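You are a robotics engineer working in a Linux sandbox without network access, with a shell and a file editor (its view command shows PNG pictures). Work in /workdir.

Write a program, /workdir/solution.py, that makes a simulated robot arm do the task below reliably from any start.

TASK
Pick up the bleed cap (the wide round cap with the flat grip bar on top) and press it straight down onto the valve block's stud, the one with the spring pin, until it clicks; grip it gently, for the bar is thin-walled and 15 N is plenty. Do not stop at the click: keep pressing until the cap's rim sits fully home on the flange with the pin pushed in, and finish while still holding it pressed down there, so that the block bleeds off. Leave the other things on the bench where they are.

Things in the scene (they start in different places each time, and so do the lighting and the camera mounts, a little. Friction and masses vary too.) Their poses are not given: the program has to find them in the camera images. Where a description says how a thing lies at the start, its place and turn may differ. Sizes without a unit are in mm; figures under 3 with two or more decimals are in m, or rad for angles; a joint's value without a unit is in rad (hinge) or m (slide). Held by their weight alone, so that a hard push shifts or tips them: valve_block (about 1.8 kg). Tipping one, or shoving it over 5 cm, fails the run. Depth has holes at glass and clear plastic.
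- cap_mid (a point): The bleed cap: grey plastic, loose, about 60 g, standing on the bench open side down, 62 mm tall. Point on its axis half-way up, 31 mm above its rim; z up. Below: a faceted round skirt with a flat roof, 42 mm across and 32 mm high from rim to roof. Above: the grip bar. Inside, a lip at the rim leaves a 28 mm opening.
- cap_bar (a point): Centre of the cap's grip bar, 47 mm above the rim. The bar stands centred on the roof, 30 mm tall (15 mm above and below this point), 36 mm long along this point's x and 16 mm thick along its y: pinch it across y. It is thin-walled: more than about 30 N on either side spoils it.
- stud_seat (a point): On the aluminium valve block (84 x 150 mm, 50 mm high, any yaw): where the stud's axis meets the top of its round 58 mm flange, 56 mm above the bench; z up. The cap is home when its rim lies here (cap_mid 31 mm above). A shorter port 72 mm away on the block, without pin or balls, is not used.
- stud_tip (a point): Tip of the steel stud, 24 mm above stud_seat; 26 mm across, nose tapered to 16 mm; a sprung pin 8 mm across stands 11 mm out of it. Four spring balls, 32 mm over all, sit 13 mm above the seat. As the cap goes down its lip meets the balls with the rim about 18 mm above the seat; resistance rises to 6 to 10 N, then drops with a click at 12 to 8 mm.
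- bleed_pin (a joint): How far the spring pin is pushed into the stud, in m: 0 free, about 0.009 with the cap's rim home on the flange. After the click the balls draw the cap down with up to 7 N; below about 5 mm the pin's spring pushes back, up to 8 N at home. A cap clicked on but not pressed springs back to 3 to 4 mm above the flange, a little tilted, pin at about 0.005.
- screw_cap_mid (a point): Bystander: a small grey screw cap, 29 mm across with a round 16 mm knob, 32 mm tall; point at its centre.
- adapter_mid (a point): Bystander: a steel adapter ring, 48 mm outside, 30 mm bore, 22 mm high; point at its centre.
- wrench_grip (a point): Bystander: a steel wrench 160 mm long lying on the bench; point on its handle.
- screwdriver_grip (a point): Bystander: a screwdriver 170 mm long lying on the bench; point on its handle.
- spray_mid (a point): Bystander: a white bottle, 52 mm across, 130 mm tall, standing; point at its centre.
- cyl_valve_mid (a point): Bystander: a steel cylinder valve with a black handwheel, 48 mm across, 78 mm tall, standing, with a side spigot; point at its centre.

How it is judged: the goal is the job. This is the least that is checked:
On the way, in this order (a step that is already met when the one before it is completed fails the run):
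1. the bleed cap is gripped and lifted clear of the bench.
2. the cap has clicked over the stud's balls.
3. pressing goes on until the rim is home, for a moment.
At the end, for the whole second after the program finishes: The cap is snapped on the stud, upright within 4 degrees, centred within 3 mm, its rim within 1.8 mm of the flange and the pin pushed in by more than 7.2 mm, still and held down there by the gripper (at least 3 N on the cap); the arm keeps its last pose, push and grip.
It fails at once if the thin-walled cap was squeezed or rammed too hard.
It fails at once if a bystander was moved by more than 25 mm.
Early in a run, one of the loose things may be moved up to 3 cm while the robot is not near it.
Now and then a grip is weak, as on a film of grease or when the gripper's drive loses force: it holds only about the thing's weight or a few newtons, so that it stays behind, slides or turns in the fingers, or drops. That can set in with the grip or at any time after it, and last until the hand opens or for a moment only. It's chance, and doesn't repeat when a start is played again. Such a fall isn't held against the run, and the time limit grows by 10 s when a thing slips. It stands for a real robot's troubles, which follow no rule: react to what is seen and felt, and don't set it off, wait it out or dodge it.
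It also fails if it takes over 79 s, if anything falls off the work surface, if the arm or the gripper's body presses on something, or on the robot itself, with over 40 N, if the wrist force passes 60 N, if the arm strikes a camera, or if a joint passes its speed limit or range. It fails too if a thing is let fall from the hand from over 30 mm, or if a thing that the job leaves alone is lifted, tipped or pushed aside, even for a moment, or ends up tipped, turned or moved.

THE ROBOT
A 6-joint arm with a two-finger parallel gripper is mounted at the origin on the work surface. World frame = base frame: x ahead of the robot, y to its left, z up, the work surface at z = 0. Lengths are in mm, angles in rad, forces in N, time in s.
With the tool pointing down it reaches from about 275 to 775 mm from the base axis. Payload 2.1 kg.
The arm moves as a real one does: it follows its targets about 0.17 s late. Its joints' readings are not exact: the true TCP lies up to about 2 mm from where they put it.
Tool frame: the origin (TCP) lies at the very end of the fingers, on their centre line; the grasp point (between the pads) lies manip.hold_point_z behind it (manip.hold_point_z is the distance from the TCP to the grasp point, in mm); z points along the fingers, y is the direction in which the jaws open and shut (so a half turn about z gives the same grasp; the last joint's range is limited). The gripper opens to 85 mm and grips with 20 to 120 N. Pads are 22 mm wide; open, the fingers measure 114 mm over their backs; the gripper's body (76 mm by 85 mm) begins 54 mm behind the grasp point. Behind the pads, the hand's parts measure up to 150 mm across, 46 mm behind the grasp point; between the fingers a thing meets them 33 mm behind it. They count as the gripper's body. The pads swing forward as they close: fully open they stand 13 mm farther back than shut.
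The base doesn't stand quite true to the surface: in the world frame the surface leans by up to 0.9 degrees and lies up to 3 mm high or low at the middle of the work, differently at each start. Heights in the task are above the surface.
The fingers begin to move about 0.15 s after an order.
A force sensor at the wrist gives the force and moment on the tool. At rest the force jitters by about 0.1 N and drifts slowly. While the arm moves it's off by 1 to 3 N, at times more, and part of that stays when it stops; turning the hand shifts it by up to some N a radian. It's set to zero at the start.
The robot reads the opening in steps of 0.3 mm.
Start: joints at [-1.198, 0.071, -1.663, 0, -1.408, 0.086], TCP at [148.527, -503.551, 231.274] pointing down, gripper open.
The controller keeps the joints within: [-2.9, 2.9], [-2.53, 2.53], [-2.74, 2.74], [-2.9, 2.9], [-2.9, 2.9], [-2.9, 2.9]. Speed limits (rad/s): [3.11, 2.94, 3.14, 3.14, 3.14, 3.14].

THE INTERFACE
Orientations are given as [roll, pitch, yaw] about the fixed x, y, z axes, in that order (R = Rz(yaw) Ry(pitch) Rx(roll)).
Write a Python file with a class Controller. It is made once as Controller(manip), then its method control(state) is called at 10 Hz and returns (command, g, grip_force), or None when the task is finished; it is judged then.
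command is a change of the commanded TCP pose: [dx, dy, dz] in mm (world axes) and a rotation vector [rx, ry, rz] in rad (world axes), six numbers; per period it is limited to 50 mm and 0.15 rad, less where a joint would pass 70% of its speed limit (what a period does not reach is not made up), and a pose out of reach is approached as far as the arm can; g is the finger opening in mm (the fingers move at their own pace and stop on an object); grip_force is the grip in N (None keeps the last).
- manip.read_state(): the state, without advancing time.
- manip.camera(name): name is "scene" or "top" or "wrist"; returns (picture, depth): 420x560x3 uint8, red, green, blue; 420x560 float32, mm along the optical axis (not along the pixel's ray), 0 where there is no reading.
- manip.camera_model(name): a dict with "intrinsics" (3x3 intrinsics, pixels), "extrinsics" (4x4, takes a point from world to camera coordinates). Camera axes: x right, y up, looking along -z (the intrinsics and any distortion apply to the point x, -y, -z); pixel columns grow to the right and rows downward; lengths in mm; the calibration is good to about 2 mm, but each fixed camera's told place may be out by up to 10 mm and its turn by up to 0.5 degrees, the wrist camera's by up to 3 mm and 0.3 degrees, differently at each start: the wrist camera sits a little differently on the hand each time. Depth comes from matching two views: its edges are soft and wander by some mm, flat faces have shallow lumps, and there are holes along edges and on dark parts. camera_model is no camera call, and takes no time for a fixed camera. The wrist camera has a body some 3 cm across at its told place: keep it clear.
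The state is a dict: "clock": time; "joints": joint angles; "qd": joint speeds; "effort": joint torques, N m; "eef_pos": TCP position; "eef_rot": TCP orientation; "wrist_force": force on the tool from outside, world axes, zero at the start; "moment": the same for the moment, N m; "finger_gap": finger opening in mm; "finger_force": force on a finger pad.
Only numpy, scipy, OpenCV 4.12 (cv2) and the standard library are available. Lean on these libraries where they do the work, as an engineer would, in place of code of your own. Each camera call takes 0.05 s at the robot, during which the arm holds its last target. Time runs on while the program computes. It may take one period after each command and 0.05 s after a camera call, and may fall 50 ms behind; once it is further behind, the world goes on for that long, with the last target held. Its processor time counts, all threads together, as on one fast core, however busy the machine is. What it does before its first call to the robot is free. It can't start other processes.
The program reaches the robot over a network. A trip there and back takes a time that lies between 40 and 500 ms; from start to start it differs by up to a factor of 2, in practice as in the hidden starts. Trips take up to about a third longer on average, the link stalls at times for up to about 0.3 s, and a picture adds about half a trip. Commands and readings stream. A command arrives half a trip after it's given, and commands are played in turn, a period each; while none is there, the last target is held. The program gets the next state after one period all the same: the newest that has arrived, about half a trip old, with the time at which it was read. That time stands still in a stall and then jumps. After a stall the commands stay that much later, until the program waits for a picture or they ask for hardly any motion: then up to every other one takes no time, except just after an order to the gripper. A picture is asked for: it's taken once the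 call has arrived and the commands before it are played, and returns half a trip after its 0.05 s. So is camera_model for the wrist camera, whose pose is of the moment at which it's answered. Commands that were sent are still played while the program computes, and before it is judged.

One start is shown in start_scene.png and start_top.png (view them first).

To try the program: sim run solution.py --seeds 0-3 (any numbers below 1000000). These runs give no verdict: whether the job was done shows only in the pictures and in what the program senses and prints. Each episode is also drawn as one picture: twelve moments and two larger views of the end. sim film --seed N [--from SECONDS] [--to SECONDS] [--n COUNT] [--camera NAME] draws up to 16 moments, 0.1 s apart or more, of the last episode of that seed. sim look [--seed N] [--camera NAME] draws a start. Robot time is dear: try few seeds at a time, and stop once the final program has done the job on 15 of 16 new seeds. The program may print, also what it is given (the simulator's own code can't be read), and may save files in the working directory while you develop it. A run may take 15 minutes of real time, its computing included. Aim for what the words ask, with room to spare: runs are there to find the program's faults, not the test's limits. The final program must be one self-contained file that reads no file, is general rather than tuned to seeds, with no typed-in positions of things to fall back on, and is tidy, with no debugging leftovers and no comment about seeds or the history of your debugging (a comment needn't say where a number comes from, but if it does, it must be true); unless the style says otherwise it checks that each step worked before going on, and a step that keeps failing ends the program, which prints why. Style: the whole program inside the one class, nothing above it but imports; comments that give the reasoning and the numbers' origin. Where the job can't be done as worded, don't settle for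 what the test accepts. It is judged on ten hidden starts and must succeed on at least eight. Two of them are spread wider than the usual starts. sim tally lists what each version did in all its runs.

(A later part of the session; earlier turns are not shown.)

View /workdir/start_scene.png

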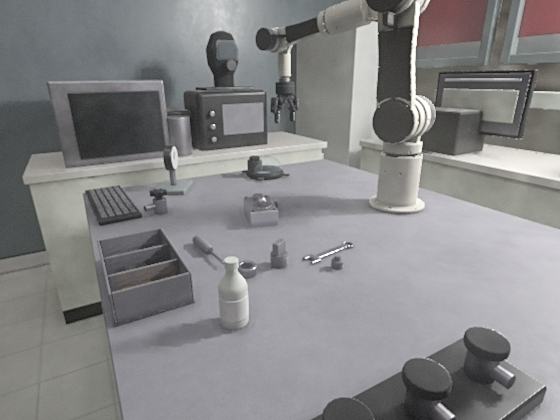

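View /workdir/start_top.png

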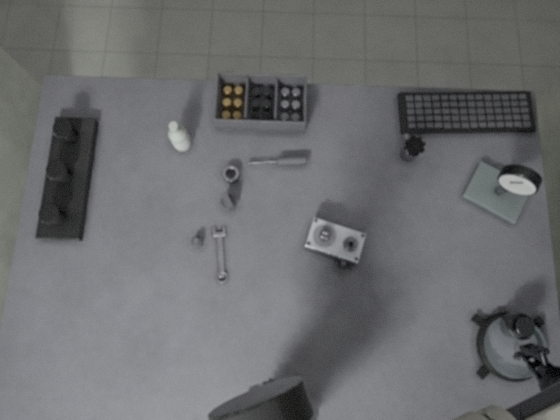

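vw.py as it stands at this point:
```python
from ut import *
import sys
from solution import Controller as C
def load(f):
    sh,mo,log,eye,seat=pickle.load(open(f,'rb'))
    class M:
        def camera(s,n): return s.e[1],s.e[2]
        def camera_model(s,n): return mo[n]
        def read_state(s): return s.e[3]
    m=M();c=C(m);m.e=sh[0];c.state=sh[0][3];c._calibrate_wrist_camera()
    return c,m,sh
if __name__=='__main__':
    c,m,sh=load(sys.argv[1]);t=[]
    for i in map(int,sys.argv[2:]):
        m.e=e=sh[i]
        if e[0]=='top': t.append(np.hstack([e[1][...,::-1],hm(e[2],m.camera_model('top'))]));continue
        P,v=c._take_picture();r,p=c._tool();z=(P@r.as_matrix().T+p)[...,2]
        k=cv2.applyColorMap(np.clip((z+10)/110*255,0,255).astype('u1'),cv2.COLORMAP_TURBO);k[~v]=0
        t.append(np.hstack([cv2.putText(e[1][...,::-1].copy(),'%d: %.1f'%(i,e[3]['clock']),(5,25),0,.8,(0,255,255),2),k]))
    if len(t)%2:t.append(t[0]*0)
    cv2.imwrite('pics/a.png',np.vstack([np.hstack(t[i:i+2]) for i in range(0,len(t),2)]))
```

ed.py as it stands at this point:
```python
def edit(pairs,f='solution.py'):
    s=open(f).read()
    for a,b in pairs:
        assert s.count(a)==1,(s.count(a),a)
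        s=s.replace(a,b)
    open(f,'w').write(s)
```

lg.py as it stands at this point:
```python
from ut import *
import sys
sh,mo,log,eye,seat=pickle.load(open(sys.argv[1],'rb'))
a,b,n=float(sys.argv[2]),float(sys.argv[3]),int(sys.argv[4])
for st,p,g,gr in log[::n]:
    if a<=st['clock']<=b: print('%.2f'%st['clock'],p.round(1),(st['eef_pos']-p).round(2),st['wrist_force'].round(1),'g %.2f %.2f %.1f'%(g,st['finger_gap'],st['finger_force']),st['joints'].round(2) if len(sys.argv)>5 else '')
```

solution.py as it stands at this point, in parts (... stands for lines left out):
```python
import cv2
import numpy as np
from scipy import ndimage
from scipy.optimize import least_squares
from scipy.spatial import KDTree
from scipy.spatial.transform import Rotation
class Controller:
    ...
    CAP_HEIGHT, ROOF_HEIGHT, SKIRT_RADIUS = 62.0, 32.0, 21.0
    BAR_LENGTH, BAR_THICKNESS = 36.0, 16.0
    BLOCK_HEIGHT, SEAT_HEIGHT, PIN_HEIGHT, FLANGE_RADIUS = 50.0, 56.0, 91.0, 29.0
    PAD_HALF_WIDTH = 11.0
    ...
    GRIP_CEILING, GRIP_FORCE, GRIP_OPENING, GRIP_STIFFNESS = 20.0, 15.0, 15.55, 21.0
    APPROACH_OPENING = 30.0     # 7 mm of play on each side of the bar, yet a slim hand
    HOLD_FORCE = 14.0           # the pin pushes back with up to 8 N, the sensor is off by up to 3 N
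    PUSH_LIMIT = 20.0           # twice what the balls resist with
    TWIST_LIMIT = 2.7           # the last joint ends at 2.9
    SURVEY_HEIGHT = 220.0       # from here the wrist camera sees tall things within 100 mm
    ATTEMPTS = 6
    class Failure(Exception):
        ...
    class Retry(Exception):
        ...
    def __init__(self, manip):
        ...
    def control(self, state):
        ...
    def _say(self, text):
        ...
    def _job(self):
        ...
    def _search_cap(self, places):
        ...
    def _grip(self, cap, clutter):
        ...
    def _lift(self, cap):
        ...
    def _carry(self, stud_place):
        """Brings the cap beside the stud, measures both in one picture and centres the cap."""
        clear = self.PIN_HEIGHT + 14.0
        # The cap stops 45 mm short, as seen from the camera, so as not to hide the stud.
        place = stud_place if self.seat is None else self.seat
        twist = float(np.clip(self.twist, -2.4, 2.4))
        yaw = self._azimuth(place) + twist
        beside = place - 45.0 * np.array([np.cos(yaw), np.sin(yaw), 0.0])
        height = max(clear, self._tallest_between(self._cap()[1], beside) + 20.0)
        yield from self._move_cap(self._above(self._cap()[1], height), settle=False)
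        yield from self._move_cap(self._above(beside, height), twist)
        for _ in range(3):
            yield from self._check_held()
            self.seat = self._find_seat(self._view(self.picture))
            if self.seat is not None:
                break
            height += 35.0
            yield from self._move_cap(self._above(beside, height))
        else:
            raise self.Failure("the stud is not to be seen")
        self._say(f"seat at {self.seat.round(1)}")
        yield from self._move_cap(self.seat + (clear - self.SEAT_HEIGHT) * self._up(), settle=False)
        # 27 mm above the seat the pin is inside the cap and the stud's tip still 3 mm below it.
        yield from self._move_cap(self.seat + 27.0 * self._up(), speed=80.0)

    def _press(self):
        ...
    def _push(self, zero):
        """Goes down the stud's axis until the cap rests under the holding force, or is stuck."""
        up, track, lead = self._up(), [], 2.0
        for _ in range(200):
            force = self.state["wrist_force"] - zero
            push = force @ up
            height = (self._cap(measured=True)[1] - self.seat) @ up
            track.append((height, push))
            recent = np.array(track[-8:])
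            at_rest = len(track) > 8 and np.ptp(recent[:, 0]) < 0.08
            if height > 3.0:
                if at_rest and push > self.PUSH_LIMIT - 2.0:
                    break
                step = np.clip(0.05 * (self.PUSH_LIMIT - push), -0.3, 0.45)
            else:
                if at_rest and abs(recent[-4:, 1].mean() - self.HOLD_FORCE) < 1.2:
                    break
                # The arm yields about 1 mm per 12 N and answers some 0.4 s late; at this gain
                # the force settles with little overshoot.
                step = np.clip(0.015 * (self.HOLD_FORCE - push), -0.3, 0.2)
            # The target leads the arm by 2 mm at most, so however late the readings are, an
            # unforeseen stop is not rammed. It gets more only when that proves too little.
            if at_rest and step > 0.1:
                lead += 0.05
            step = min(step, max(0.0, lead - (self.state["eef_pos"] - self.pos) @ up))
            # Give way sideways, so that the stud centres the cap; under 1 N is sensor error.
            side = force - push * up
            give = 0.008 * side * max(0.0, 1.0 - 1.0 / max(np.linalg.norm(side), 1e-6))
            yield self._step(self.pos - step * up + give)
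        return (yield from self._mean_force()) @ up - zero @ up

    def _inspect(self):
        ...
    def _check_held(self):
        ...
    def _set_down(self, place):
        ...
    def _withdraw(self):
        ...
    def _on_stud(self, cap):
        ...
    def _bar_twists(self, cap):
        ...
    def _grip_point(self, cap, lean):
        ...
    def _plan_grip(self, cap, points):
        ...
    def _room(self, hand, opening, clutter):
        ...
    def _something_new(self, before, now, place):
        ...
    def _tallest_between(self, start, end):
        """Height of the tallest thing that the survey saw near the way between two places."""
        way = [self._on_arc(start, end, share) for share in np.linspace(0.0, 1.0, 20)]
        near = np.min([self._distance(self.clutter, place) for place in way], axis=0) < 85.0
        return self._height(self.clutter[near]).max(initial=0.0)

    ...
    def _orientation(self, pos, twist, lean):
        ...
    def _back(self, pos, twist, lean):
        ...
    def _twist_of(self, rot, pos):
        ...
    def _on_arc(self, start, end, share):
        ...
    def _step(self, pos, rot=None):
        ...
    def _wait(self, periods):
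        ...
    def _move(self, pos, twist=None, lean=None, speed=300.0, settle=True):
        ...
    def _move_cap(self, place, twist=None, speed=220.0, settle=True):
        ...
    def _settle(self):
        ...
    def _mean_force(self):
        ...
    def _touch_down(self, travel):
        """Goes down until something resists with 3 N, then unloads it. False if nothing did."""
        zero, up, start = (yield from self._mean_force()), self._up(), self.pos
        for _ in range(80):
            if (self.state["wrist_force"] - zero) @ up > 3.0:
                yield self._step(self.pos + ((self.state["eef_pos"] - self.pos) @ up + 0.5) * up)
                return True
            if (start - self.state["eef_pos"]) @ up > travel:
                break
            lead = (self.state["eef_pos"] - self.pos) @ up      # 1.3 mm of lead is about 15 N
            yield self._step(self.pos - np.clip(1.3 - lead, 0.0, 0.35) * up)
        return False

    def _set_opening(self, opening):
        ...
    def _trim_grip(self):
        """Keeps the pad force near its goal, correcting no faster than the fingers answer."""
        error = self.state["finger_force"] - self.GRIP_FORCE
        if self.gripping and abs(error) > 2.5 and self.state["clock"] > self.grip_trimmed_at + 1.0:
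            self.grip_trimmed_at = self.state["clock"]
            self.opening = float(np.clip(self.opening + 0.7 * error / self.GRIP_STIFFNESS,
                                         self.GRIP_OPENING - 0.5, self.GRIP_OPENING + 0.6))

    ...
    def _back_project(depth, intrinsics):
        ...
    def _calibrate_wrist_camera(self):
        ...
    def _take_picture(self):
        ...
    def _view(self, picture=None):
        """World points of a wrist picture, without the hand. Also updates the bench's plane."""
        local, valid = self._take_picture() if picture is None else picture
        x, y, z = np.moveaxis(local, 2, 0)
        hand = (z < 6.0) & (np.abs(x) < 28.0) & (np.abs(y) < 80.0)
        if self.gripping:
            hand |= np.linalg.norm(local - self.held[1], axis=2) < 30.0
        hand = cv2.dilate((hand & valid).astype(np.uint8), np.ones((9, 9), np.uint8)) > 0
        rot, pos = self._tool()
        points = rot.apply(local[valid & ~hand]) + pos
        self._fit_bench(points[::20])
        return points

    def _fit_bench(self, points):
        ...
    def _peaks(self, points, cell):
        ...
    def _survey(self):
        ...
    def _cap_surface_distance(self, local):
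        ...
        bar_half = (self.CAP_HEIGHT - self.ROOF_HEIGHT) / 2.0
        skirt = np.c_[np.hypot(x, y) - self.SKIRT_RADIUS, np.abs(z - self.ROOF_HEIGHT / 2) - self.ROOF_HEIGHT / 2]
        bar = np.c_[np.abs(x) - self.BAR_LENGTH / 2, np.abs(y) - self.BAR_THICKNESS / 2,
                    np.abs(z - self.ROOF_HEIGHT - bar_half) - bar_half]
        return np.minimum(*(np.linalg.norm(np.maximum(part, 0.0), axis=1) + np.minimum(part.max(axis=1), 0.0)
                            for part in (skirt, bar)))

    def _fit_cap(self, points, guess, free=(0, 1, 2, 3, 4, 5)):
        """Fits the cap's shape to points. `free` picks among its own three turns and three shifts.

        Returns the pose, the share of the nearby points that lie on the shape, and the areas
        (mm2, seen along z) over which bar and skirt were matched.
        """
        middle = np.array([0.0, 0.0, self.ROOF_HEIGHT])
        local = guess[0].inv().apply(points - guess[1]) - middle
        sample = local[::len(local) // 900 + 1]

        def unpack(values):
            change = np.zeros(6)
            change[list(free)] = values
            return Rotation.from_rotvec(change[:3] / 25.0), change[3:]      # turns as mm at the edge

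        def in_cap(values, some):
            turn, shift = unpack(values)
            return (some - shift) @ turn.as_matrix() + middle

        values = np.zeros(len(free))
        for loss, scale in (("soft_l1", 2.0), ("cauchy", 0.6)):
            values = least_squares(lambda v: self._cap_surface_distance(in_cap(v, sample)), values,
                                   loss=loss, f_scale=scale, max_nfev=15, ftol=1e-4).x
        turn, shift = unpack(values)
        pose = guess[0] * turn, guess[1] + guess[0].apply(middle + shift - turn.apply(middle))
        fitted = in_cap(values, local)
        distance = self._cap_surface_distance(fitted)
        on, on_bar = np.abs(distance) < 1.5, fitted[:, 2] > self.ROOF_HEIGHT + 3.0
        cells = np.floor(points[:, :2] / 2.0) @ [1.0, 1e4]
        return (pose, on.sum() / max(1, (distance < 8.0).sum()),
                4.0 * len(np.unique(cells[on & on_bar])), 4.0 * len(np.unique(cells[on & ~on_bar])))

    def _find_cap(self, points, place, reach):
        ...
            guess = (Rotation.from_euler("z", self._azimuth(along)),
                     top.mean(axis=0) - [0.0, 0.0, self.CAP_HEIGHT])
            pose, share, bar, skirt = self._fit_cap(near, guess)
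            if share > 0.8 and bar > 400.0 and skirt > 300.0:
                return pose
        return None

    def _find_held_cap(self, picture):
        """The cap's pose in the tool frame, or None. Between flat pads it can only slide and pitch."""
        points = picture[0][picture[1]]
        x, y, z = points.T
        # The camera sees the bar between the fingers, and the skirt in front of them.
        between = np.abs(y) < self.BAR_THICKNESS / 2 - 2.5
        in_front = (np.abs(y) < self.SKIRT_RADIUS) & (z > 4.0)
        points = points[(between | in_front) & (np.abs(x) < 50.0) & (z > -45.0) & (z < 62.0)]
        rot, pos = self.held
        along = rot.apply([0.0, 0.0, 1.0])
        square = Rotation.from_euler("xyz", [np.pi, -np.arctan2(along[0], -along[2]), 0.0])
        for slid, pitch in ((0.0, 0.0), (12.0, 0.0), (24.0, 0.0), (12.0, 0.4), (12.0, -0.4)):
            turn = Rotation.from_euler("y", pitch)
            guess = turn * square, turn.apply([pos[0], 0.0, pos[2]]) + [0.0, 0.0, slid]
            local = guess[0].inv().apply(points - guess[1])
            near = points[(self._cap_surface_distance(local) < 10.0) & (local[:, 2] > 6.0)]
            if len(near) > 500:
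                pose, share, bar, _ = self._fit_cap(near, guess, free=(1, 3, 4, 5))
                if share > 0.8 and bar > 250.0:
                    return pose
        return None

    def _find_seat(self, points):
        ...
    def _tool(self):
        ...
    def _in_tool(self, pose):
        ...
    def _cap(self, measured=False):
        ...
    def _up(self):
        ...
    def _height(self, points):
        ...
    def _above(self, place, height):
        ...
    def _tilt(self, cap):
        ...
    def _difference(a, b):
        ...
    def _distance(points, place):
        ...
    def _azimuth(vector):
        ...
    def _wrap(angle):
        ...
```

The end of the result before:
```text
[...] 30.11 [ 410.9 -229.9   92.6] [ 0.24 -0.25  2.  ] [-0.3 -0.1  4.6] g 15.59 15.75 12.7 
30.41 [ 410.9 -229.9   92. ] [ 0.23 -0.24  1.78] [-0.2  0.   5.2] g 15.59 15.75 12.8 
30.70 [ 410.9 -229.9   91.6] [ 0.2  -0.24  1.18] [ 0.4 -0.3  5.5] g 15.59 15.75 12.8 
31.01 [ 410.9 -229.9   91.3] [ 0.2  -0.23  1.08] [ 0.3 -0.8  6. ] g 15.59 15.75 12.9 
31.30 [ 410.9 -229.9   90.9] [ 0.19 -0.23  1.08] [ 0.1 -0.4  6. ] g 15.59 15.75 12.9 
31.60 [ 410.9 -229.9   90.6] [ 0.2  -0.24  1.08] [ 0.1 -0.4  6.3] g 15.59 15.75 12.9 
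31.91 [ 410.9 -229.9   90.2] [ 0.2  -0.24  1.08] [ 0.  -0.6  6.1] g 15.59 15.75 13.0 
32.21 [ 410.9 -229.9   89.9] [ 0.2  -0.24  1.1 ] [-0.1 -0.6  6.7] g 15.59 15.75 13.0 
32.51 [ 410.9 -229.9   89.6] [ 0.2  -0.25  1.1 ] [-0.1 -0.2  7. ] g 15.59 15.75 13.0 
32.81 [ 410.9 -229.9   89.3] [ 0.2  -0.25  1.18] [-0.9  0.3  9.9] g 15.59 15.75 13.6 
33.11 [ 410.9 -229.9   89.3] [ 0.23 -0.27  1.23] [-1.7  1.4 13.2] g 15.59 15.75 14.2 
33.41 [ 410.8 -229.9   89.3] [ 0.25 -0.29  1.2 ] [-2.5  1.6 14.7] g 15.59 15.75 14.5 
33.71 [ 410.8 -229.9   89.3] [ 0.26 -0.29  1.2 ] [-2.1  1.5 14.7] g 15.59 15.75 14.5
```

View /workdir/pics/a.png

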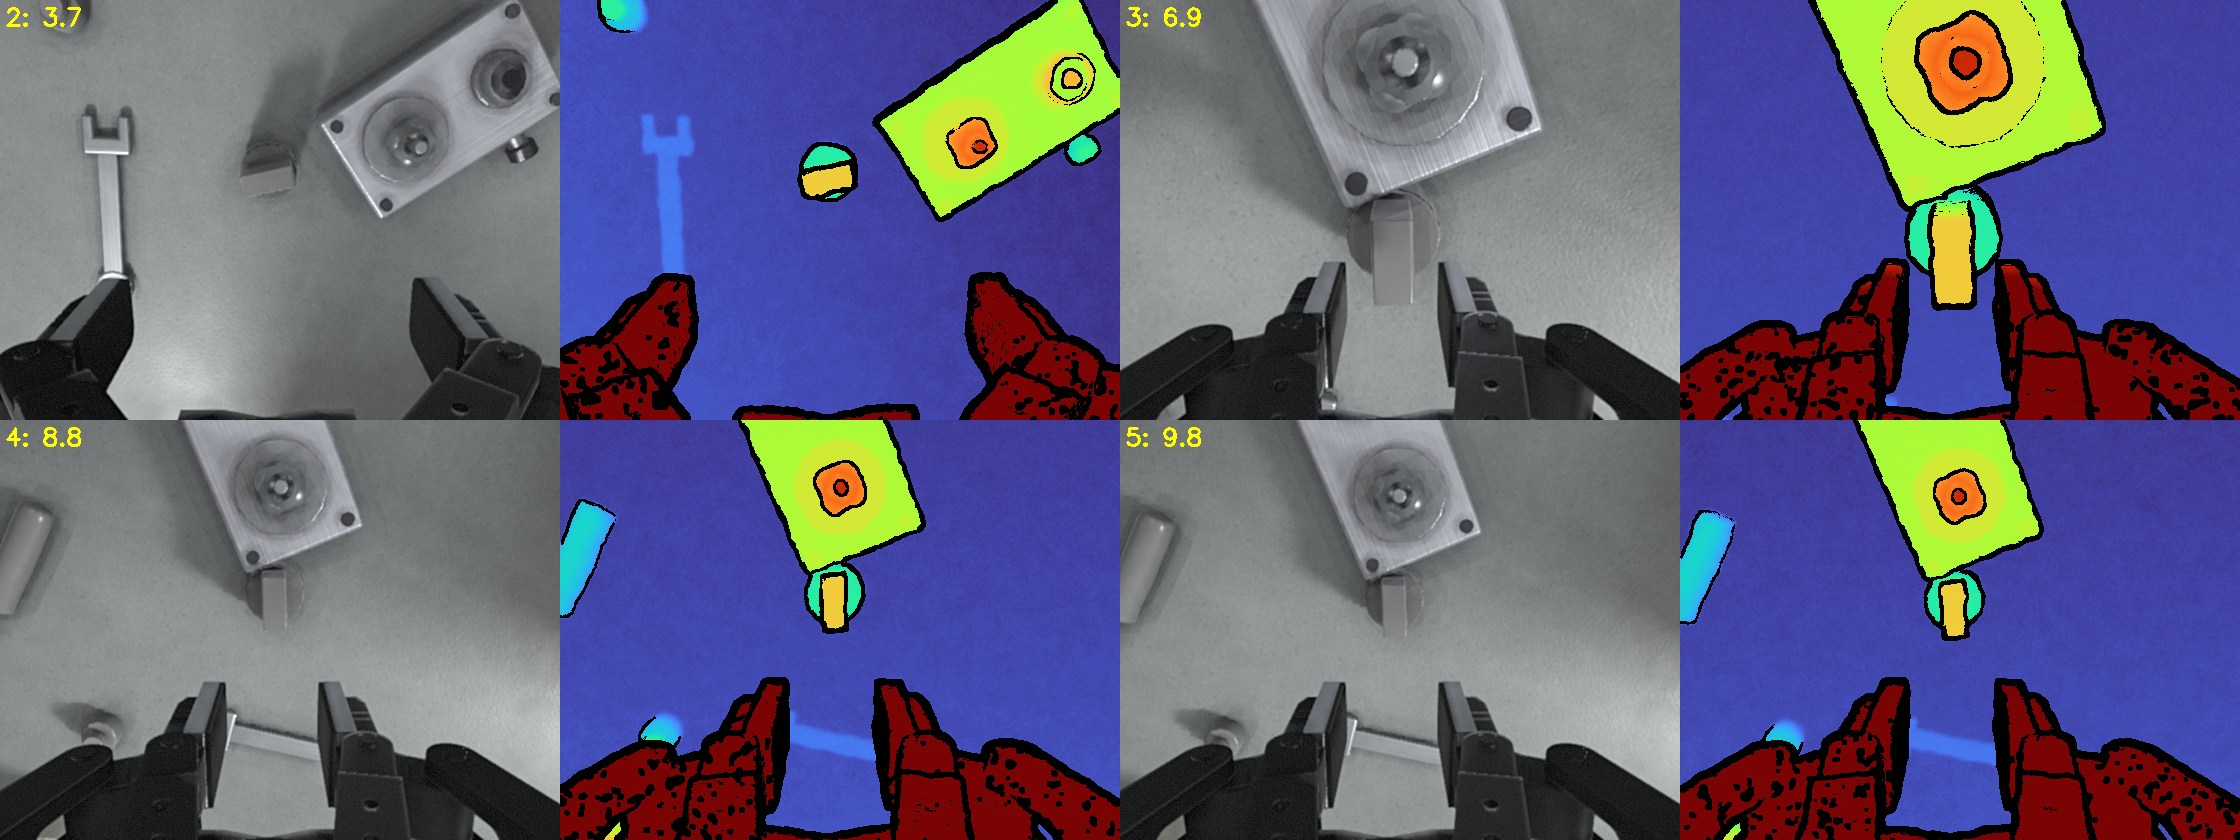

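```bash
cd /workdir; cat > d1.py <<'E'
from vw import *
c,m,sh=load('data/r_214430562.pkl')
of=c._fit_cap
def fit(*a,**k):
    r=of(*a,**k);print('    fit',r[0][1],r[0][0].as_euler('xyz',degrees=True),r[1:]);return r
c._fit_cap=fit
for i in (2,3,4,5):
    m.e=sh[i];p=c._view();print(i,[k for k in c._peaks(p,2.) if c._distance(k,[526,21])<60]);c._find_cap(p,[526,21],40)
E
python3 d1.py
```

```text
2 [array([526.101,  23.516,  60.376])]
    fit [525.886  21.556  -2.479] [ -0.59   -0.014 103.508] (np.float64(0.9740932642487047), 564.0, 424.0)
3 [array([526.27 ,  21.186,  60.85 ])]
    fit [526.795  21.152  -2.104] [ -0.247  -0.74  115.648] (np.float64(0.8391238670694864), 588.0, 660.0)
4 [array([526.573,  21.957,  60.674])]
    fit [529.134  17.323  -2.188] [ -0.118  -0.791 120.518] (np.float64(0.7626240828657747), 536.0, 564.0)
5 [array([526.568,  21.75 ,  60.21 ]), array([526.578,  21.741,  60.404])]
    fit [528.453  17.994  -2.611] [ -0.163  -1.376 120.29 ] (np.float64(0.777199826614651), 556.0, 580.0)
    fit [528.144  17.833  -2.582] [ -0.11   -1.101 119.935] (np.float64(0.7766695576756288), 560.0, 584.0)
```

```bash
cd /workdir; python3 - <<'E'
from ed import edit
s=open('solution.py').read()
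a=s.index("    def _fit_cap(");b=s.index("    def _find_held_cap")
s=s[:a]+'''    def _fit_cap(self, points, guess, free):
        """Fits the cap's shape to points. `free` picks among its own three turns and three shifts."""
        middle = np.array([0.0, 0.0, self.ROOF_HEIGHT])
        local = guess[0].inv().apply(points[::len(points) // 900 + 1] - guess[1]) - middle

        def unpack(values):
            change = np.zeros(6)
            change[list(free)] = values
            return Rotation.from_rotvec(change[:3] / 25.0), change[3:]      # turns as mm at the edge

        def misfit(values):
            turn, shift = unpack(values)
            return self._cap_surface_distance((local - shift) @ turn.as_matrix() + middle)

        values = np.zeros(len(free))
        for scale in (2.5, 0.6):
            values = least_squares(misfit, values, loss="cauchy", f_scale=scale, max_nfev=15, ftol=1e-4).x
        turn, shift = unpack(values)
        return guess[0] * turn, guess[1] + guess[0].apply(middle + shift - turn.apply(middle))

    def _match(self, points, cap):
        """The share of the points close to a cap that lie on its shape, and the areas (mm2, seen
        along z) over which they cover its bar and its skirt."""
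        local = cap[0].inv().apply(points - cap[1])
        distance = self._cap_surface_distance(local)
        on, on_bar = np.abs(distance) < 1.5, local[:, 2] > self.ROOF_HEIGHT + 3.0
        cells = np.floor(points[:, :2] / 2.0) @ [1.0, 1e4]
        return (on.sum() / max(1, (distance < 5.0).sum()),
                4.0 * len(np.unique(cells[on & on_bar])), 4.0 * len(np.unique(cells[on & ~on_bar])))

    def _find_cap(self, points, place, reach):
        """The pose of the cap nearest a place, or None."""
        peaks = [peak for peak in self._peaks(points, cell=2.0) if self._distance(peak, place) < reach]
        for peak in sorted(peaks, key=lambda peak: self._distance(peak, place)):
            cap = self._standing_cap(points[self._distance(points, peak) < 60.0], peak)
            if cap is not None:
                return cap
        return None

    def _standing_cap(self, points, peak):
        """The pose of a cap whose bar's flat top is at a peak, or None."""
        top = points[(self._distance(points, peak) < 22.0) & (points[:, 2] > peak[2] - 5.0)]
        for band in (3.0, 1.5, 1.2, 1.2):
            if len(top) < 100:
                return None
            centre = top.mean(axis=0)
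            variance, axes = np.linalg.eigh(np.cov(top.T))      # normal, across, along
            top = points[(self._distance(points, centre) < 23.0) & (np.abs((points - centre) @ axes[:, 0]) < band)]
        size = np.sqrt(12.0 * variance[1:])     # a filled rectangle's sides; the soft edges shrink them
        if np.abs(size + 1.5 - [self.BAR_THICKNESS, self.BAR_LENGTH]).max() > 4.0:
            return None
        up = axes[:, 0] * np.sign(axes[2, 0])
        cap = (Rotation.from_matrix(np.c_[axes[:, 2], np.cross(up, axes[:, 2]), up]),
               centre - self.CAP_HEIGHT * up)
        # The roof, 30 mm lower, tells the cap from other things with such a top.
        share, _, skirt = self._match(points[(points - cap[1]) @ up > 8.0], cap)
        return cap if share > 0.7 and skirt > 200.0 else None

'''+s[b:]
open('solution.py','w').write(s)
edit([
("""                pose, share, bar, _ = self._fit_cap(near, guess, free=(1, 3, 4, 5))
""","""                pose = self._fit_cap(near, guess, free=(1, 3, 4, 5))
                share, bar, _ = self._match(near, pose)
"""),
("""                yield self._step(self.pos + ((self.state["eef_pos"] - self.pos) @ up + 0.5) * up)
                return True""","""                # The joints' friction swallows the first half millimetre of the way back.
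                yield self._step(self.pos + ((self.state["eef_pos"] - self.pos) @ up + 1.1) * up)
                for _ in range(12):
                    yield np.zeros(6)
                    if (self.state["wrist_force"] - zero) @ up < 1.5:
                        break
                return True"""),
("self.GRIP_OPENING + 0.6","self.GRIP_OPENING + 0.15"),
])
E
cat > d1.py <<'E'
from vw import *
for f in sorted(glob.glob('data/r_*')):
  c,m,sh=load(f);print(f)
  om=c._match
  def mt(p,cap):
    r=om(p,cap);print('      ',np.round(r,2),end='');return r
  c._match=mt
  for e in sh[2:6]:
    m.e=e;p=c._view()
    if e[3]['finger_gap']<20:continue
    r=c._find_cap(p,e[3]['eef_pos'],80)
    print(r and (r[1],r[0].as_euler('xyz',degrees=True)))
E
python3 d1.py
```

```text
data/r_214326869.pkl
data/r_214348401.pkl
       [  0.99 604.   456.  ](array([597.651, 131.621,   4.7  ]), array([  1.365,  -0.936, 111.403]))
       [  0.94 628.   696.  ](array([599.769, 129.498,   4.394]), array([  0.03 ,  -0.785, 111.882]))
data/r_214349770.pkl
       [  0.98 552.   540.  ](array([568.394, 224.049,   1.237]), array([  0.186,  -0.357, 155.378]))
       [  0.86 596.   628.  ](array([549.937, 224.126,   0.618]), array([ -0.634,   0.124, 156.433]))
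       [  0.93 556.   592.  ](array([548.6  , 225.13 ,   1.111]), array([ -0.42 ,  -0.291, 157.085]))
       [  0.96 608.   680.  ](array([549.594, 224.01 ,   0.248]), array([ -0.561,   0.36 , 157.096]))
data/r_214352168.pkl
       [  0.97 560.   576.  ](array([504.93 , 172.941,   0.382]), array([  -0.557,   -1.009, -170.299]))
       [  0.74 328.   632.  ](array([501.204, 155.219,   0.295]), array([  1.503,  -1.287, 176.173]))
       [  0.97 556.   604.  ](array([496.284, 153.037,   0.601]), array([   0.939,   -0.923, -169.645]))
       [  0.88 576.   700.  ](array([497.439, 153.34 ,   0.105]), array([   0.031,   -1.194, -172.197]))
data/r_214430562.pkl
       [  0.94 556.   408.  ](array([526.883,  23.732,  -2.537]), array([ -0.85 ,  -0.062, 106.446]))
       [  0.96 596.   692.  ](array([525.915,  21.964,  -2.075]), array([  0.142,  -0.641, 104.929]))
       [  0.91 528.   624.  ](array([526.436,  21.745,  -2.189]), array([  0.155,   0.174, 102.692]))
       [  0.93 540.   600.  ](array([526.647,  22.526,  -2.583]), array([ -0.255,  -0.522, 104.937]))
data/r_214442705.pkl
       [  0.96 556.   520.  ](array([646.502, 270.71 ,   1.016]), array([  0.608,  -0.308, 162.523]))
       [  0.94 604.   696.  ](array([646.945, 270.878,   1.225]), array([ -0.002,  -0.507, 160.477]))
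data/r_214443700.pkl
       [  0.96 572.   476.  ](array([577.72 , 243.645,  -1.725]), array([  -2.121,   -0.427, -118.937]))
       [  0.93 608.   704.  ](array([579.29 , 244.238,  -1.88 ]), array([  -0.508,    0.049, -118.618]))
data/r_214445396.pkl
       [  0.99 624.   456.  ](array([583.903, 286.874,   5.47 ]), array([  1.216,  -0.048, 141.728]))
       [  0.98 600.   716.  ](array([585.502, 286.405,   5.388]), array([ -0.2  ,   0.201, 140.318]))
data/r_214459809.pkl
       [  0.98 528.   528.  ](array([538.966,  30.179,   0.456]), array([  -1.18 ,    0.845, -119.704]))
       [  0.94 592.   704.  ](array([540.48 ,  29.721,   0.023]), array([   0.117,    0.933, -119.241]))
data/r_214478167.pkl
       [  0.99 572.   528.  ](array([636.695, 228.357,  -1.863]), array([  -1.719,   -0.918, -121.986]))
       [  0.96 628.   724.  ](array([637.586, 227.587,  -1.872]), array([  -0.772,   -0.545, -121.308]))
```

```bash
cd /workdir; python3 - <<'E'
from ed import edit
edit([
("""        cap = (Rotation.from_matrix(np.c_[axes[:, 2], np.cross(up, axes[:, 2]), up]),
               centre - self.CAP_HEIGHT * up)
""","""        if up @ self._up() > np.cos(np.radians(3.0)):       # so small a face gives the tilt to 2 deg only
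            up = self._up()
        cap = (Rotation.align_vectors([up, axes[:, 2]], [[0, 0, 1], [1, 0, 0]], weights=[1e3, 1.0])[0],
               centre - self.CAP_HEIGHT * up)
"""),
("share, _, skirt = self._match","share, bar, skirt = self._match"),
("share > 0.7 and skirt > 200.0","share > 0.7 and bar > 430.0 and skirt > 200.0"),
])
E
cat solution.py harness.txt > dev.py; sim run dev.py --seeds 35,100-106 | grep -v drawn
```

```text
seed 35: ran (21.72 s)
  peaks (forces smoothed over 0.04 s; joint_speed as a share of its limit): {'wrist_N': 10.95, 'joint_speed': 0.35}
  printed:
      3.7 s  cap at [525.7  24.1  -2.5], 0.0 deg off upright
      6.7 s  trying again: something tall has turned up beside the cap
      8.5 s  cap at [526.5  22.6  -2.1], 0.0 deg off upright
     13.7 s  gripped with 12.2 N
     20.3 s  giving up: the stud is not to be seen
    /workdir/data/r_214562919.pkl pad force min/med/max 12.2 14.7 14.7 held [-1.2 -0.  35. ]
seed 100: ran (30.15 s, 0.05 s of it while the program computed)
  peaks (forces smoothed over 0.04 s; joint_speed as a share of its limit): {'wrist_N': 15.5, 'joint_speed': 0.36}
  printed:
      3.8 s  cap at [524.2 105.9  -1.1], 0.0 deg off upright
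     11.5 s  gripped with 12.2 N
     15.9 s  seat at [466.1 -46.6  55.9]
     28.8 s  rim 0.0 mm above the flange, 0.3 mm off centre, 0.0 deg off upright, pressed with 15.1 N
     28.8 s  the cap is home and held down
    /workdir/data/r_214571428.pkl pad force min/med/max 12.2 14.7 17.1 held [-1.5  0.4 32.6]
seed 101: ran (33.49 s)
  peaks (forces smoothed over 0.04 s; joint_speed as a share of its limit): {'wrist_N': 14.43, 'joint_speed': 0.33}
  printed:
      5.2 s  cap at [460.8 354.7  -3.2], 0.0 deg off upright
     12.8 s  gripped with 12.2 N
     19.0 s  seat at [ 556.9 -160.4   57.1]
     32.1 s  rim -0.2 mm above the flange, 0.1 mm off centre, 0.1 deg off upright, pressed with 13.9 N
     32.1 s  the cap is home and held down
    /workdir/data/r_214573648.pkl pad force min/med/max 12.2 14.7 16.9 held [-1.1 -0.1 31.7]
seed 102: ran (29.12 s)
  peaks (forces smoothed over 0.04 s; joint_speed as a share of its limit): {'wrist_N': 14.55, 'joint_speed': 0.37}
  printed:
      4.7 s  cap at [568.8 234.7  -2.8], 0.0 deg off upright
     11.3 s  gripped with 12.2 N
     16.1 s  seat at [ 437.5 -106.2   50.5]
     27.8 s  rim -0.0 mm above the flange, 0.2 mm off centre, 0.1 deg off upright, pressed with 14.2 N
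     27.8 s  the cap is home and held down
    /workdir/data/r_214569207.pkl pad force min/med/max 12.2 14.7 16.9 held [-1.5  0.6 35.1]
seed 103: ran (32.35 s, 0.05 s of it while the program computed)
  peaks (forces smoothed over 0.04 s; joint_speed as a share of its limit): {'wrist_N': 14.33, 'joint_speed': 0.35}
  printed:
      4.0 s  cap at [451.9  53.3  -3.1], 0.0 deg off upright
     12.0 s  gripped with 12.2 N
     17.0 s  seat at [ 467.9 -239.    52.6]
     30.9 s  rim -0.0 mm above the flange, 0.5 mm off centre, 0.1 deg off upright, pressed with 14.3 N
     30.9 s  the cap is home and held down
    /workdir/data/r_214594825.pkl pad force min/med/max 12.2 14.7 16.9 held [-0.9 -0.4 33.1]
seed 104: ran (37.36 s)
  peaks (forces smoothed over 0.04 s; joint_speed as a share of its limit): {'wrist_N': 15.29, 'joint_speed': 0.35}
  printed:
      5.0 s  cap at [ 6.856e+02  1.690e+02 -6.000e-01], 0.0 deg off upright
     13.7 s  gripped with 12.2 N
     20.0 s  seat at [ 639.6 -155.    53.4]
     36.0 s  rim 0.0 mm above the flange, 0.3 mm off centre, 0.3 deg off upright, pressed with 14.8 N
     36.0 s  the cap is home and held down
    /workdir/data/r_214606018.pkl pad force min/med/max 12.2 14.7 17.1 held [-1.6  0.  32.2]
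seed 105: ran (30.57 s)
  peaks (forces smoothed over 0.04 s; joint_speed as a share of its limit): {'wrist_N': 15.63, 'joint_speed': 0.27}
  printed:
      4.7 s  cap at [494.3 302.8   2.8], 0.0 deg off upright
     10.9 s  gripped with 12.2 N
     15.7 s  seat at [592.8 -74.   58.5]
     29.2 s  rim -0.1 mm above the flange, 0.2 mm off centre, 0.3 deg off upright, pressed with 15.0 N
     29.2 s  the cap is home and held down
    /workdir/data/r_214601625.pkl pad force min/med/max 12.2 14.7 17.1 held [-1.1  0.1 32.2]
seed 106: ran (39.15 s)
  peaks (forces smoothed over 0.04 s; joint_speed as a share of its limit): {'wrist_N': 15.45, 'joint_speed': 0.35}
  printed:
      4.2 s  cap at [533.2 111.    0.7], 0.0 deg off upright
     12.2 s  gripped with 12.2 N
     16.6 s  seat at [ 697.1 -117.3   56.2]
     37.8 s  rim 0.1 mm above the flange, 0.5 mm off centre, 0.1 deg off upright, pressed with 14.9 N
     37.8 s  the cap is home and held down
    /workdir/data/r_214612411.pkl pad force min/med/max 12.2 15.6 17.0 held [-1.4 -0.3 32.2]
8 run
```

```bash
cd /workdir; python3 vw.py data/r_214562919.pkl 6 7 8 9;  python3 lg.py data/r_214612411.pkl 17 39 5
```

View /workdir/pics/a.png

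```text
17.21 [ 696.4 -119.6  129.7] [-4.27 20.25  7.89] [1.6 1.1 0.3] g 15.46 15.75 14.7 
17.71 [ 696.5 -119.4  115.5] [ 0.1  -0.    8.64] [ 1.3  0.1 -0.5] g 15.46 15.75 14.7 
18.46 [ 696.5 -119.5  115.5] [0.09 0.02 0.56] [ 0.   0.4 -0. ] g 15.46 15.75 14.7 
18.96 [ 696.6 -119.5  115.5] [-0.02 -0.17  0.31] [-0.2 -0.   0.1] g 15.46 15.75 14.7 
19.46 [ 696.6 -119.5  113.8] [-0.04 -0.21  2.01] [-0.1  0.2  0.2] g 15.46 15.75 14.7 
19.96 [ 696.6 -119.4  112.2] [ 0.05 -0.23  2.  ] [ 0.  -0.1  0.6] g 15.46 15.75 14.7 
20.47 [ 696.6 -119.4  110.5] [ 0.02 -0.27  2.  ] [ 0.  -0.3 -0.2] g 15.46 15.75 14.7 
20.96 [ 696.6 -119.4  108.8] [ 0.02 -0.28  2.  ] [-0.4  0.4 -0.2] g 15.46 15.75 14.7 
21.45 [ 696.6 -119.4  107.1] [ 0.02 -0.3   2.  ] [ 0.1 -0.1 -0.6] g 15.46 15.75 14.7 
21.96 [ 696.7 -119.4  105.4] [ 0.13 -0.29  2.  ] [0.2 0.7 0.7] g 15.46 15.75 14.8 
22.46 [ 696.7 -119.3  104.2] [ 0.37 -0.07  2.  ] [1.  2.2 6.3] g 15.46 15.75 15.6 
22.97 [ 696.7 -119.3  103.7] [ 0.53 -0.15  2.  ] [-0.3  2.   9.9] g 15.46 15.75 16.1 
23.46 [ 696.7 -119.2  103.4] [ 0.58 -0.19  2.  ] [-0.3  1.8 10.9] g 15.46 15.75 16.3 
23.97 [ 696.7 -119.2  103.3] [ 0.61 -0.23  2.  ] [-0.6  1.7 11.4] g 15.46 15.75 16.3 
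24.46 [ 696.7 -119.2  103.1] [ 0.63 -0.22  2.  ] [-0.5  1.6 11.7] g 15.46 15.75 16.3 
24.95 [ 696.7 -119.1  103. ] [ 0.64 -0.22  2.  ] [-0.8  1.7 11.5] g 15.46 15.75 16.4 
25.46 [ 696.7 -119.1  102.9] [ 0.65 -0.24  2.  ] [-0.7  1.8 11.6] g 15.46 15.75 16.4 
25.96 [ 696.7 -119.1  102.8] [ 0.64 -0.24  2.  ] [-0.5  1.3 11.3] g 15.46 15.75 16.4 
26.46 [ 696.7 -119.   102.6] [ 0.65 -0.26  2.  ] [-0.6  1.7 11.7] g 15.46 15.75 16.4 
26.96 [ 696.7 -119.   102.5] [ 0.65 -0.25  2.  ] [-0.7  1.4 11.5] g 15.46 15.75 16.4 
27.46 [ 696.7 -119.   102.4] [ 0.66 -0.26  2.  ] [-0.5  1.3 11.7] g 15.46 15.75 16.4 
27.97 [ 696.7 -119.   102.3] [ 0.65 -0.27  2.  ] [-0.4  1.3 11.5] g 15.46 15.75 16.3 
28.46 [ 696.7 -119.   102.2] [ 0.65 -0.28  2.  ] [-0.2  1.5 11.2] g 15.46 15.75 16.3 
28.97 [ 696.7 -118.9  102. ] [ 0.65 -0.29  2.  ] [-0.1  1.4 11.2] g 15.46 15.75 16.3 
29.46 [ 696.7 -118.9  101.9] [ 0.64 -0.29  2.  ] [-0.5  1.4 11.2] g 15.46 15.75 16.3 
29.96 [ 696.7 -118.9  101.6] [ 0.62 -0.3   2.  ] [ 0.   1.3 10.9] g 15.46 15.75 16.2 
30.46 [ 696.7 -118.9  101.3] [ 0.59 -0.28  2.  ] [ 0.2  1.6 10.1] g 15.46 15.75 16.1 
30.97 [ 696.7 -118.9  100.7] [ 0.54 -0.3   2.  ] [0.7 1.2 9. ] g 15.46 15.75 16.0 
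31.46 [ 696.7 -118.8   99.7] [ 0.46 -0.26  2.  ] [1.  1.3 6.4] g 15.46 15.75 15.6 
31.96 [ 696.8 -118.8   98.3] [ 0.29 -0.24  2.  ] [2.1 0.8 4.9] g 15.46 15.75 15.3 
32.46 [ 696.9 -118.8   96.2] [-0.25 -0.15  1.98] [ 2.3 -0.  -0.5] g 15.46 15.75 14.7 
32.96 [ 696.9 -118.7   94.2] [-0.27 -0.17  2.  ] [ 1.4  0.  -1.3] g 15.46 15.75 14.6 
33.45 [ 697.  -118.7   92.7] [ 0.03 -0.2   2.  ] [-0.   0.6  1. ] g 15.46 15.75 15.0 
33.97 [ 697.  -118.7   91.3] [ 0.11 -0.26  2.  ] [-1.   0.8  4.8] g 15.46 15.75 15.5 
34.45 [ 697.  -118.7   89.8] [ 0.11 -0.3   2.  ] [-0.7  1.7  5.4] g 15.46 15.75 15.6 
34.96 [ 697.  -118.6   89.2] [ 0.13 -0.3   1.22] [-1.1  1.1  6.4] g 15.46 15.75 15.7 
35.47 [ 697.  -118.6   88.6] [ 0.14 -0.29  1.19] [-1.1  0.7  6.8] g 15.46 15.75 15.7 
35.96 [ 697.  -118.6   88.1] [ 0.15 -0.33  1.22] [-1.2  1.2  7.2] g 15.46 15.75 15.8 
36.46 [ 696.9 -118.6   87.6] [ 0.19 -0.34  1.42] [-2.1  1.   9.3] g 15.46 15.75 16.1 
36.96 [ 696.9 -118.5   87.4] [ 0.3  -0.39  1.61] [-3.1  1.  12.7] g 15.46 15.75 16.6 
37.46 [ 696.9 -118.5   87.4] [ 0.32 -0.4   1.6 ] [-3.8  1.4 15.6] g 15.46 15.75 17.0
```

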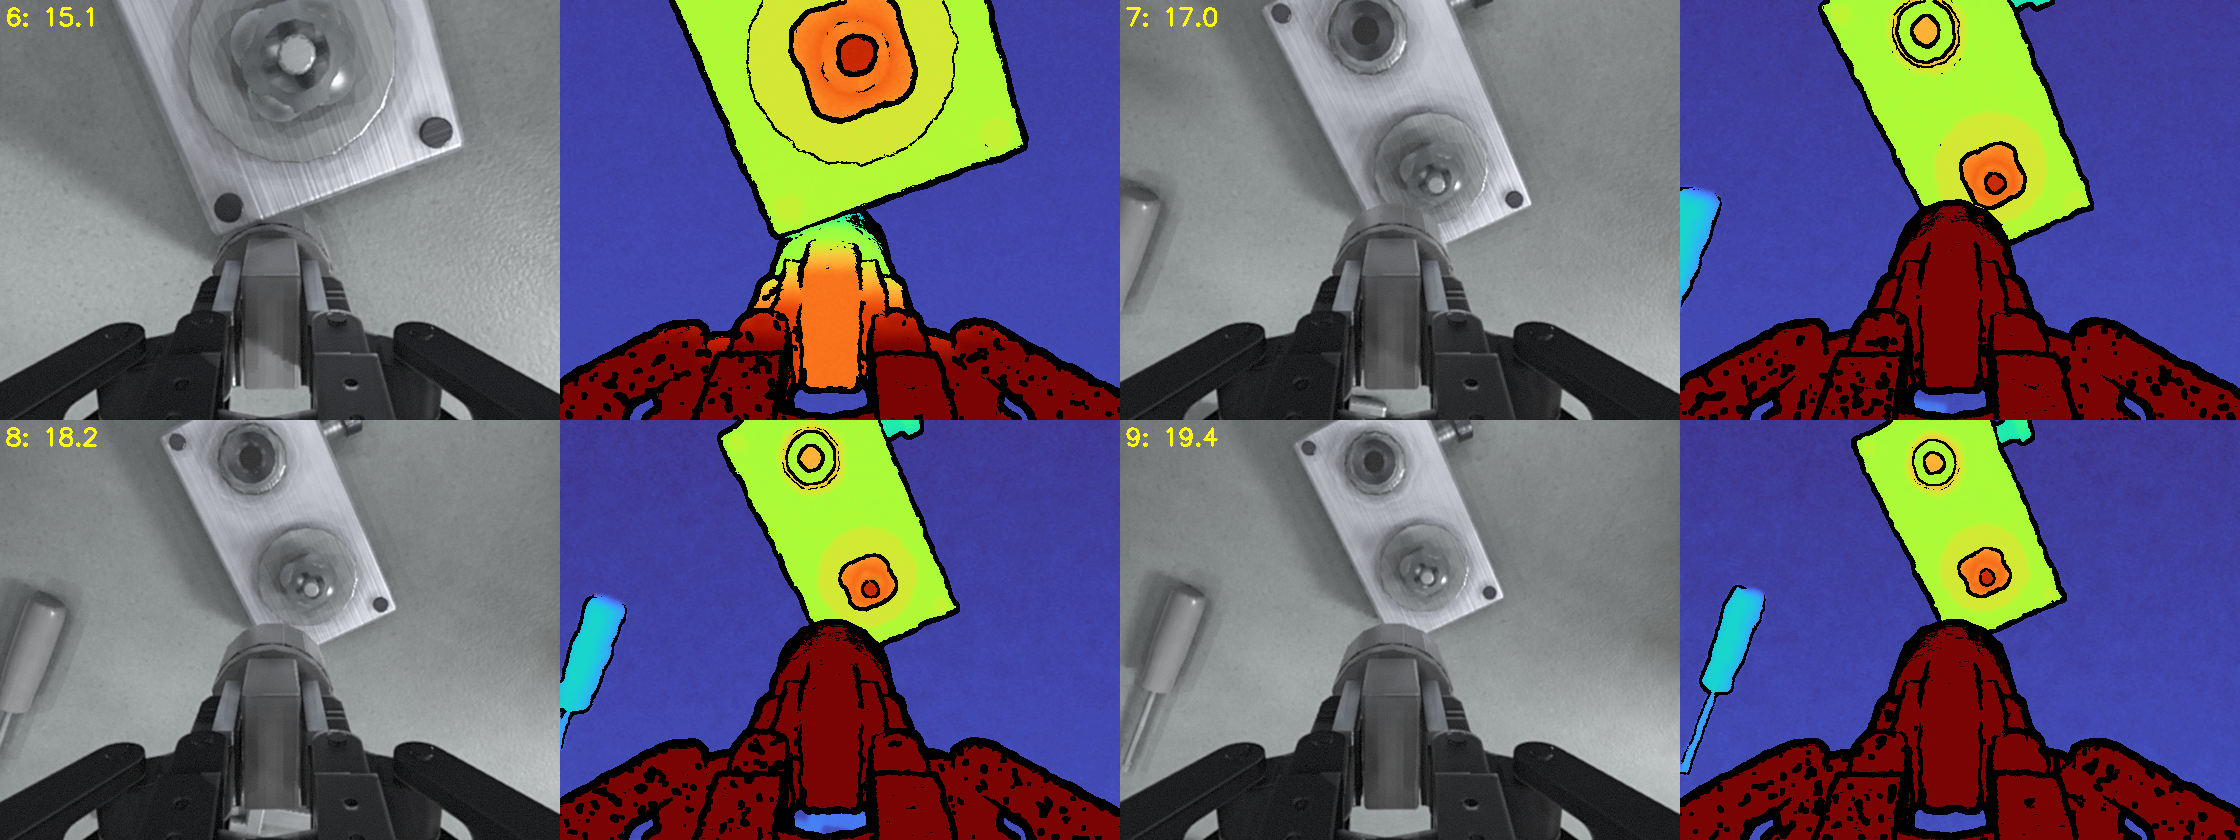

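```bash
cd /workdir; python3 - <<'E'
from ed import edit
s=open('solution.py').read()
a=s.index("        clear = self.PIN_HEIGHT + 14.0");b=s.index("        self._say(f\"seat at")
s=s[:a]+'''        clear = self.PIN_HEIGHT + 14.0
        place = stud_place if self.seat is None else self.seat
        height = max(clear, self._tallest_between(self._cap()[1], place) + 20.0)
        yield from self._move_cap(self._above(self._cap()[1], height), settle=False)
        for _ in range(3):
            # The cap stops 50 mm short, as seen from the camera, so as not to hide the flange.
            yaw = self._azimuth(place) + self.twist
            beside = place - 50.0 * np.array([np.cos(yaw), np.sin(yaw), 0.0])
            yield from self._move_cap(self._above(beside, height))
            yield from self._check_held()
            self.seat = self._find_seat(self._view(self.picture))
            if self.seat is None:
                height += 35.0      # for a wider view
            elif self._distance(self.seat, place) > 20.0:
                place = self.seat   # the block has been moved
            else:
                break
        if self.seat is None:
            raise self.Failure("the stud is not to be seen")
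'''+s[b:]
open('solution.py','w').write(s)
edit([
("""            hand |= np.linalg.norm(local - self.held[1], axis=2) < 30.0
""","""            skirt = self.held[1] + self.held[0].apply([0.0, 0.0, self.ROOF_HEIGHT / 2.0])
            hand |= np.linalg.norm(local - skirt, axis=2) < 33.0
"""),
("""It gets more only when that proves too little.
            if at_rest and step > 0.1:
                lead += 0.05
""","""It gets more only while that proves too little, as at
            # long reach, where the arm is half as stiff.
            if push > 5.0 and step > 0.1 and np.ptp(recent[-4:, 0]) < 0.4:
                lead = min(lead + 0.08, 4.0)
"""),
("self._distance(self.clutter, place) for place in way], axis=0) < 85.0","self._distance(self.clutter, place) for place in way], axis=0) < 95.0"),
])
E
cat > inject.txt <<'E'

Logged = Controller
class Controller(Logged):
    """test only: loosens the fingers once, a given number of periods after the grip"""
    n=0
    def control(s, st):
        r=super().control(st)
        if s.gripping or s.n: s.n+=1
        if r is not None and AT<=s.n<AT+DUR:
            if s.n==AT: print('  inject at',st['clock'],st['eef_pos'].round())
            return r[0],GAP,r[2]
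        return r
E
mk(){ (cat solution.py harness.txt; echo "AT,DUR,GAP=$1,$2,$3"; cat inject.txt) > inj.py; }
cat solution.py harness.txt > dev.py; sim run dev.py --seeds 35 | grep -v drawn
mk 28 6 16.8;  sim run inj.py --seeds 101,106
```

```text
seed 35: ran (32.46 s)
  peaks (forces smoothed over 0.04 s; joint_speed as a share of its limit): {'wrist_N': 15.15, 'joint_speed': 0.35}
  printed:
      3.7 s  cap at [525.7  24.1  -2.5], 0.0 deg off upright
      6.7 s  trying again: something tall has turned up beside the cap
      8.5 s  cap at [526.5  22.6  -2.1], 0.0 deg off upright
     13.7 s  gripped with 12.2 N
     18.1 s  seat at [539.  -48.9  53.2]
     31.1 s  rim 0.2 mm above the flange, 0.1 mm off centre, 0.1 deg off upright, pressed with 15.1 N
     31.1 s  the cap is home and held down
    /workdir/data/r_214680656.pkl pad force min/med/max 12.2 14.7 17.0 held [-1.1  0.1 34.9]
1 run
seed 101: ran (45.56 s, 0.05 s of it while the program computed)
  peaks (forces smoothed over 0.04 s; joint_speed as a share of its limit): {'wrist_N': 14.6, 'joint_speed': 0.33}
  printed:
      5.2 s  cap at [460.8 354.7  -3.2], 0.0 deg off upright
     12.8 s  gripped with 12.2 N
      inject at 15.675 [502. 285. 135.]
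     17.2 s  trying again: the cap has dropped out of the hand
     19.2 s  cap at [536.  231.6  -1.6], 0.0 deg off upright
     26.0 s  gripped with 12.2 N
     31.4 s  seat at [ 556.6 -160.3   57. ]
     44.2 s  rim -0.2 mm above the flange, 0.3 mm off centre, 0.1 deg off upright, pressed with 14.5 N
     44.2 s  the cap is home and held down
    /workdir/data/r_214722064.pkl pad force min/med/max 0.0 14.7 16.9 held [-1.3 -0.3 31.7]
seed 106: ran (30.78 s, 0.18 s of it while the program computed)
  peaks (forces smoothed over 0.04 s; joint_speed as a share of its limit): {'wrist_N': 9.21, 'joint_speed': 0.69}
  printed:
      4.2 s  cap at [533.2 111.    0.7], 0.0 deg off upright
     12.2 s  gripped with 12.2 N
      inject at 15.2417 [611.  38. 138.]
     17.1 s  trying again: the cap has dropped out of the hand
     29.3 s  cap at [900.3  65.3 -23.3], 0.0 deg off upright
     29.3 s  giving up: there is no room for the hand around the cap
    /workdir/data/r_214709510.pkl pad force min/med/max 0.0 14.7 14.7 held [-1.3 -0.2 32.2]
seed 101 drawn, picture: /workdir/pics/film_24_101.png
seed 106 drawn, picture: /workdir/pics/film_24_106.png
2 run
```

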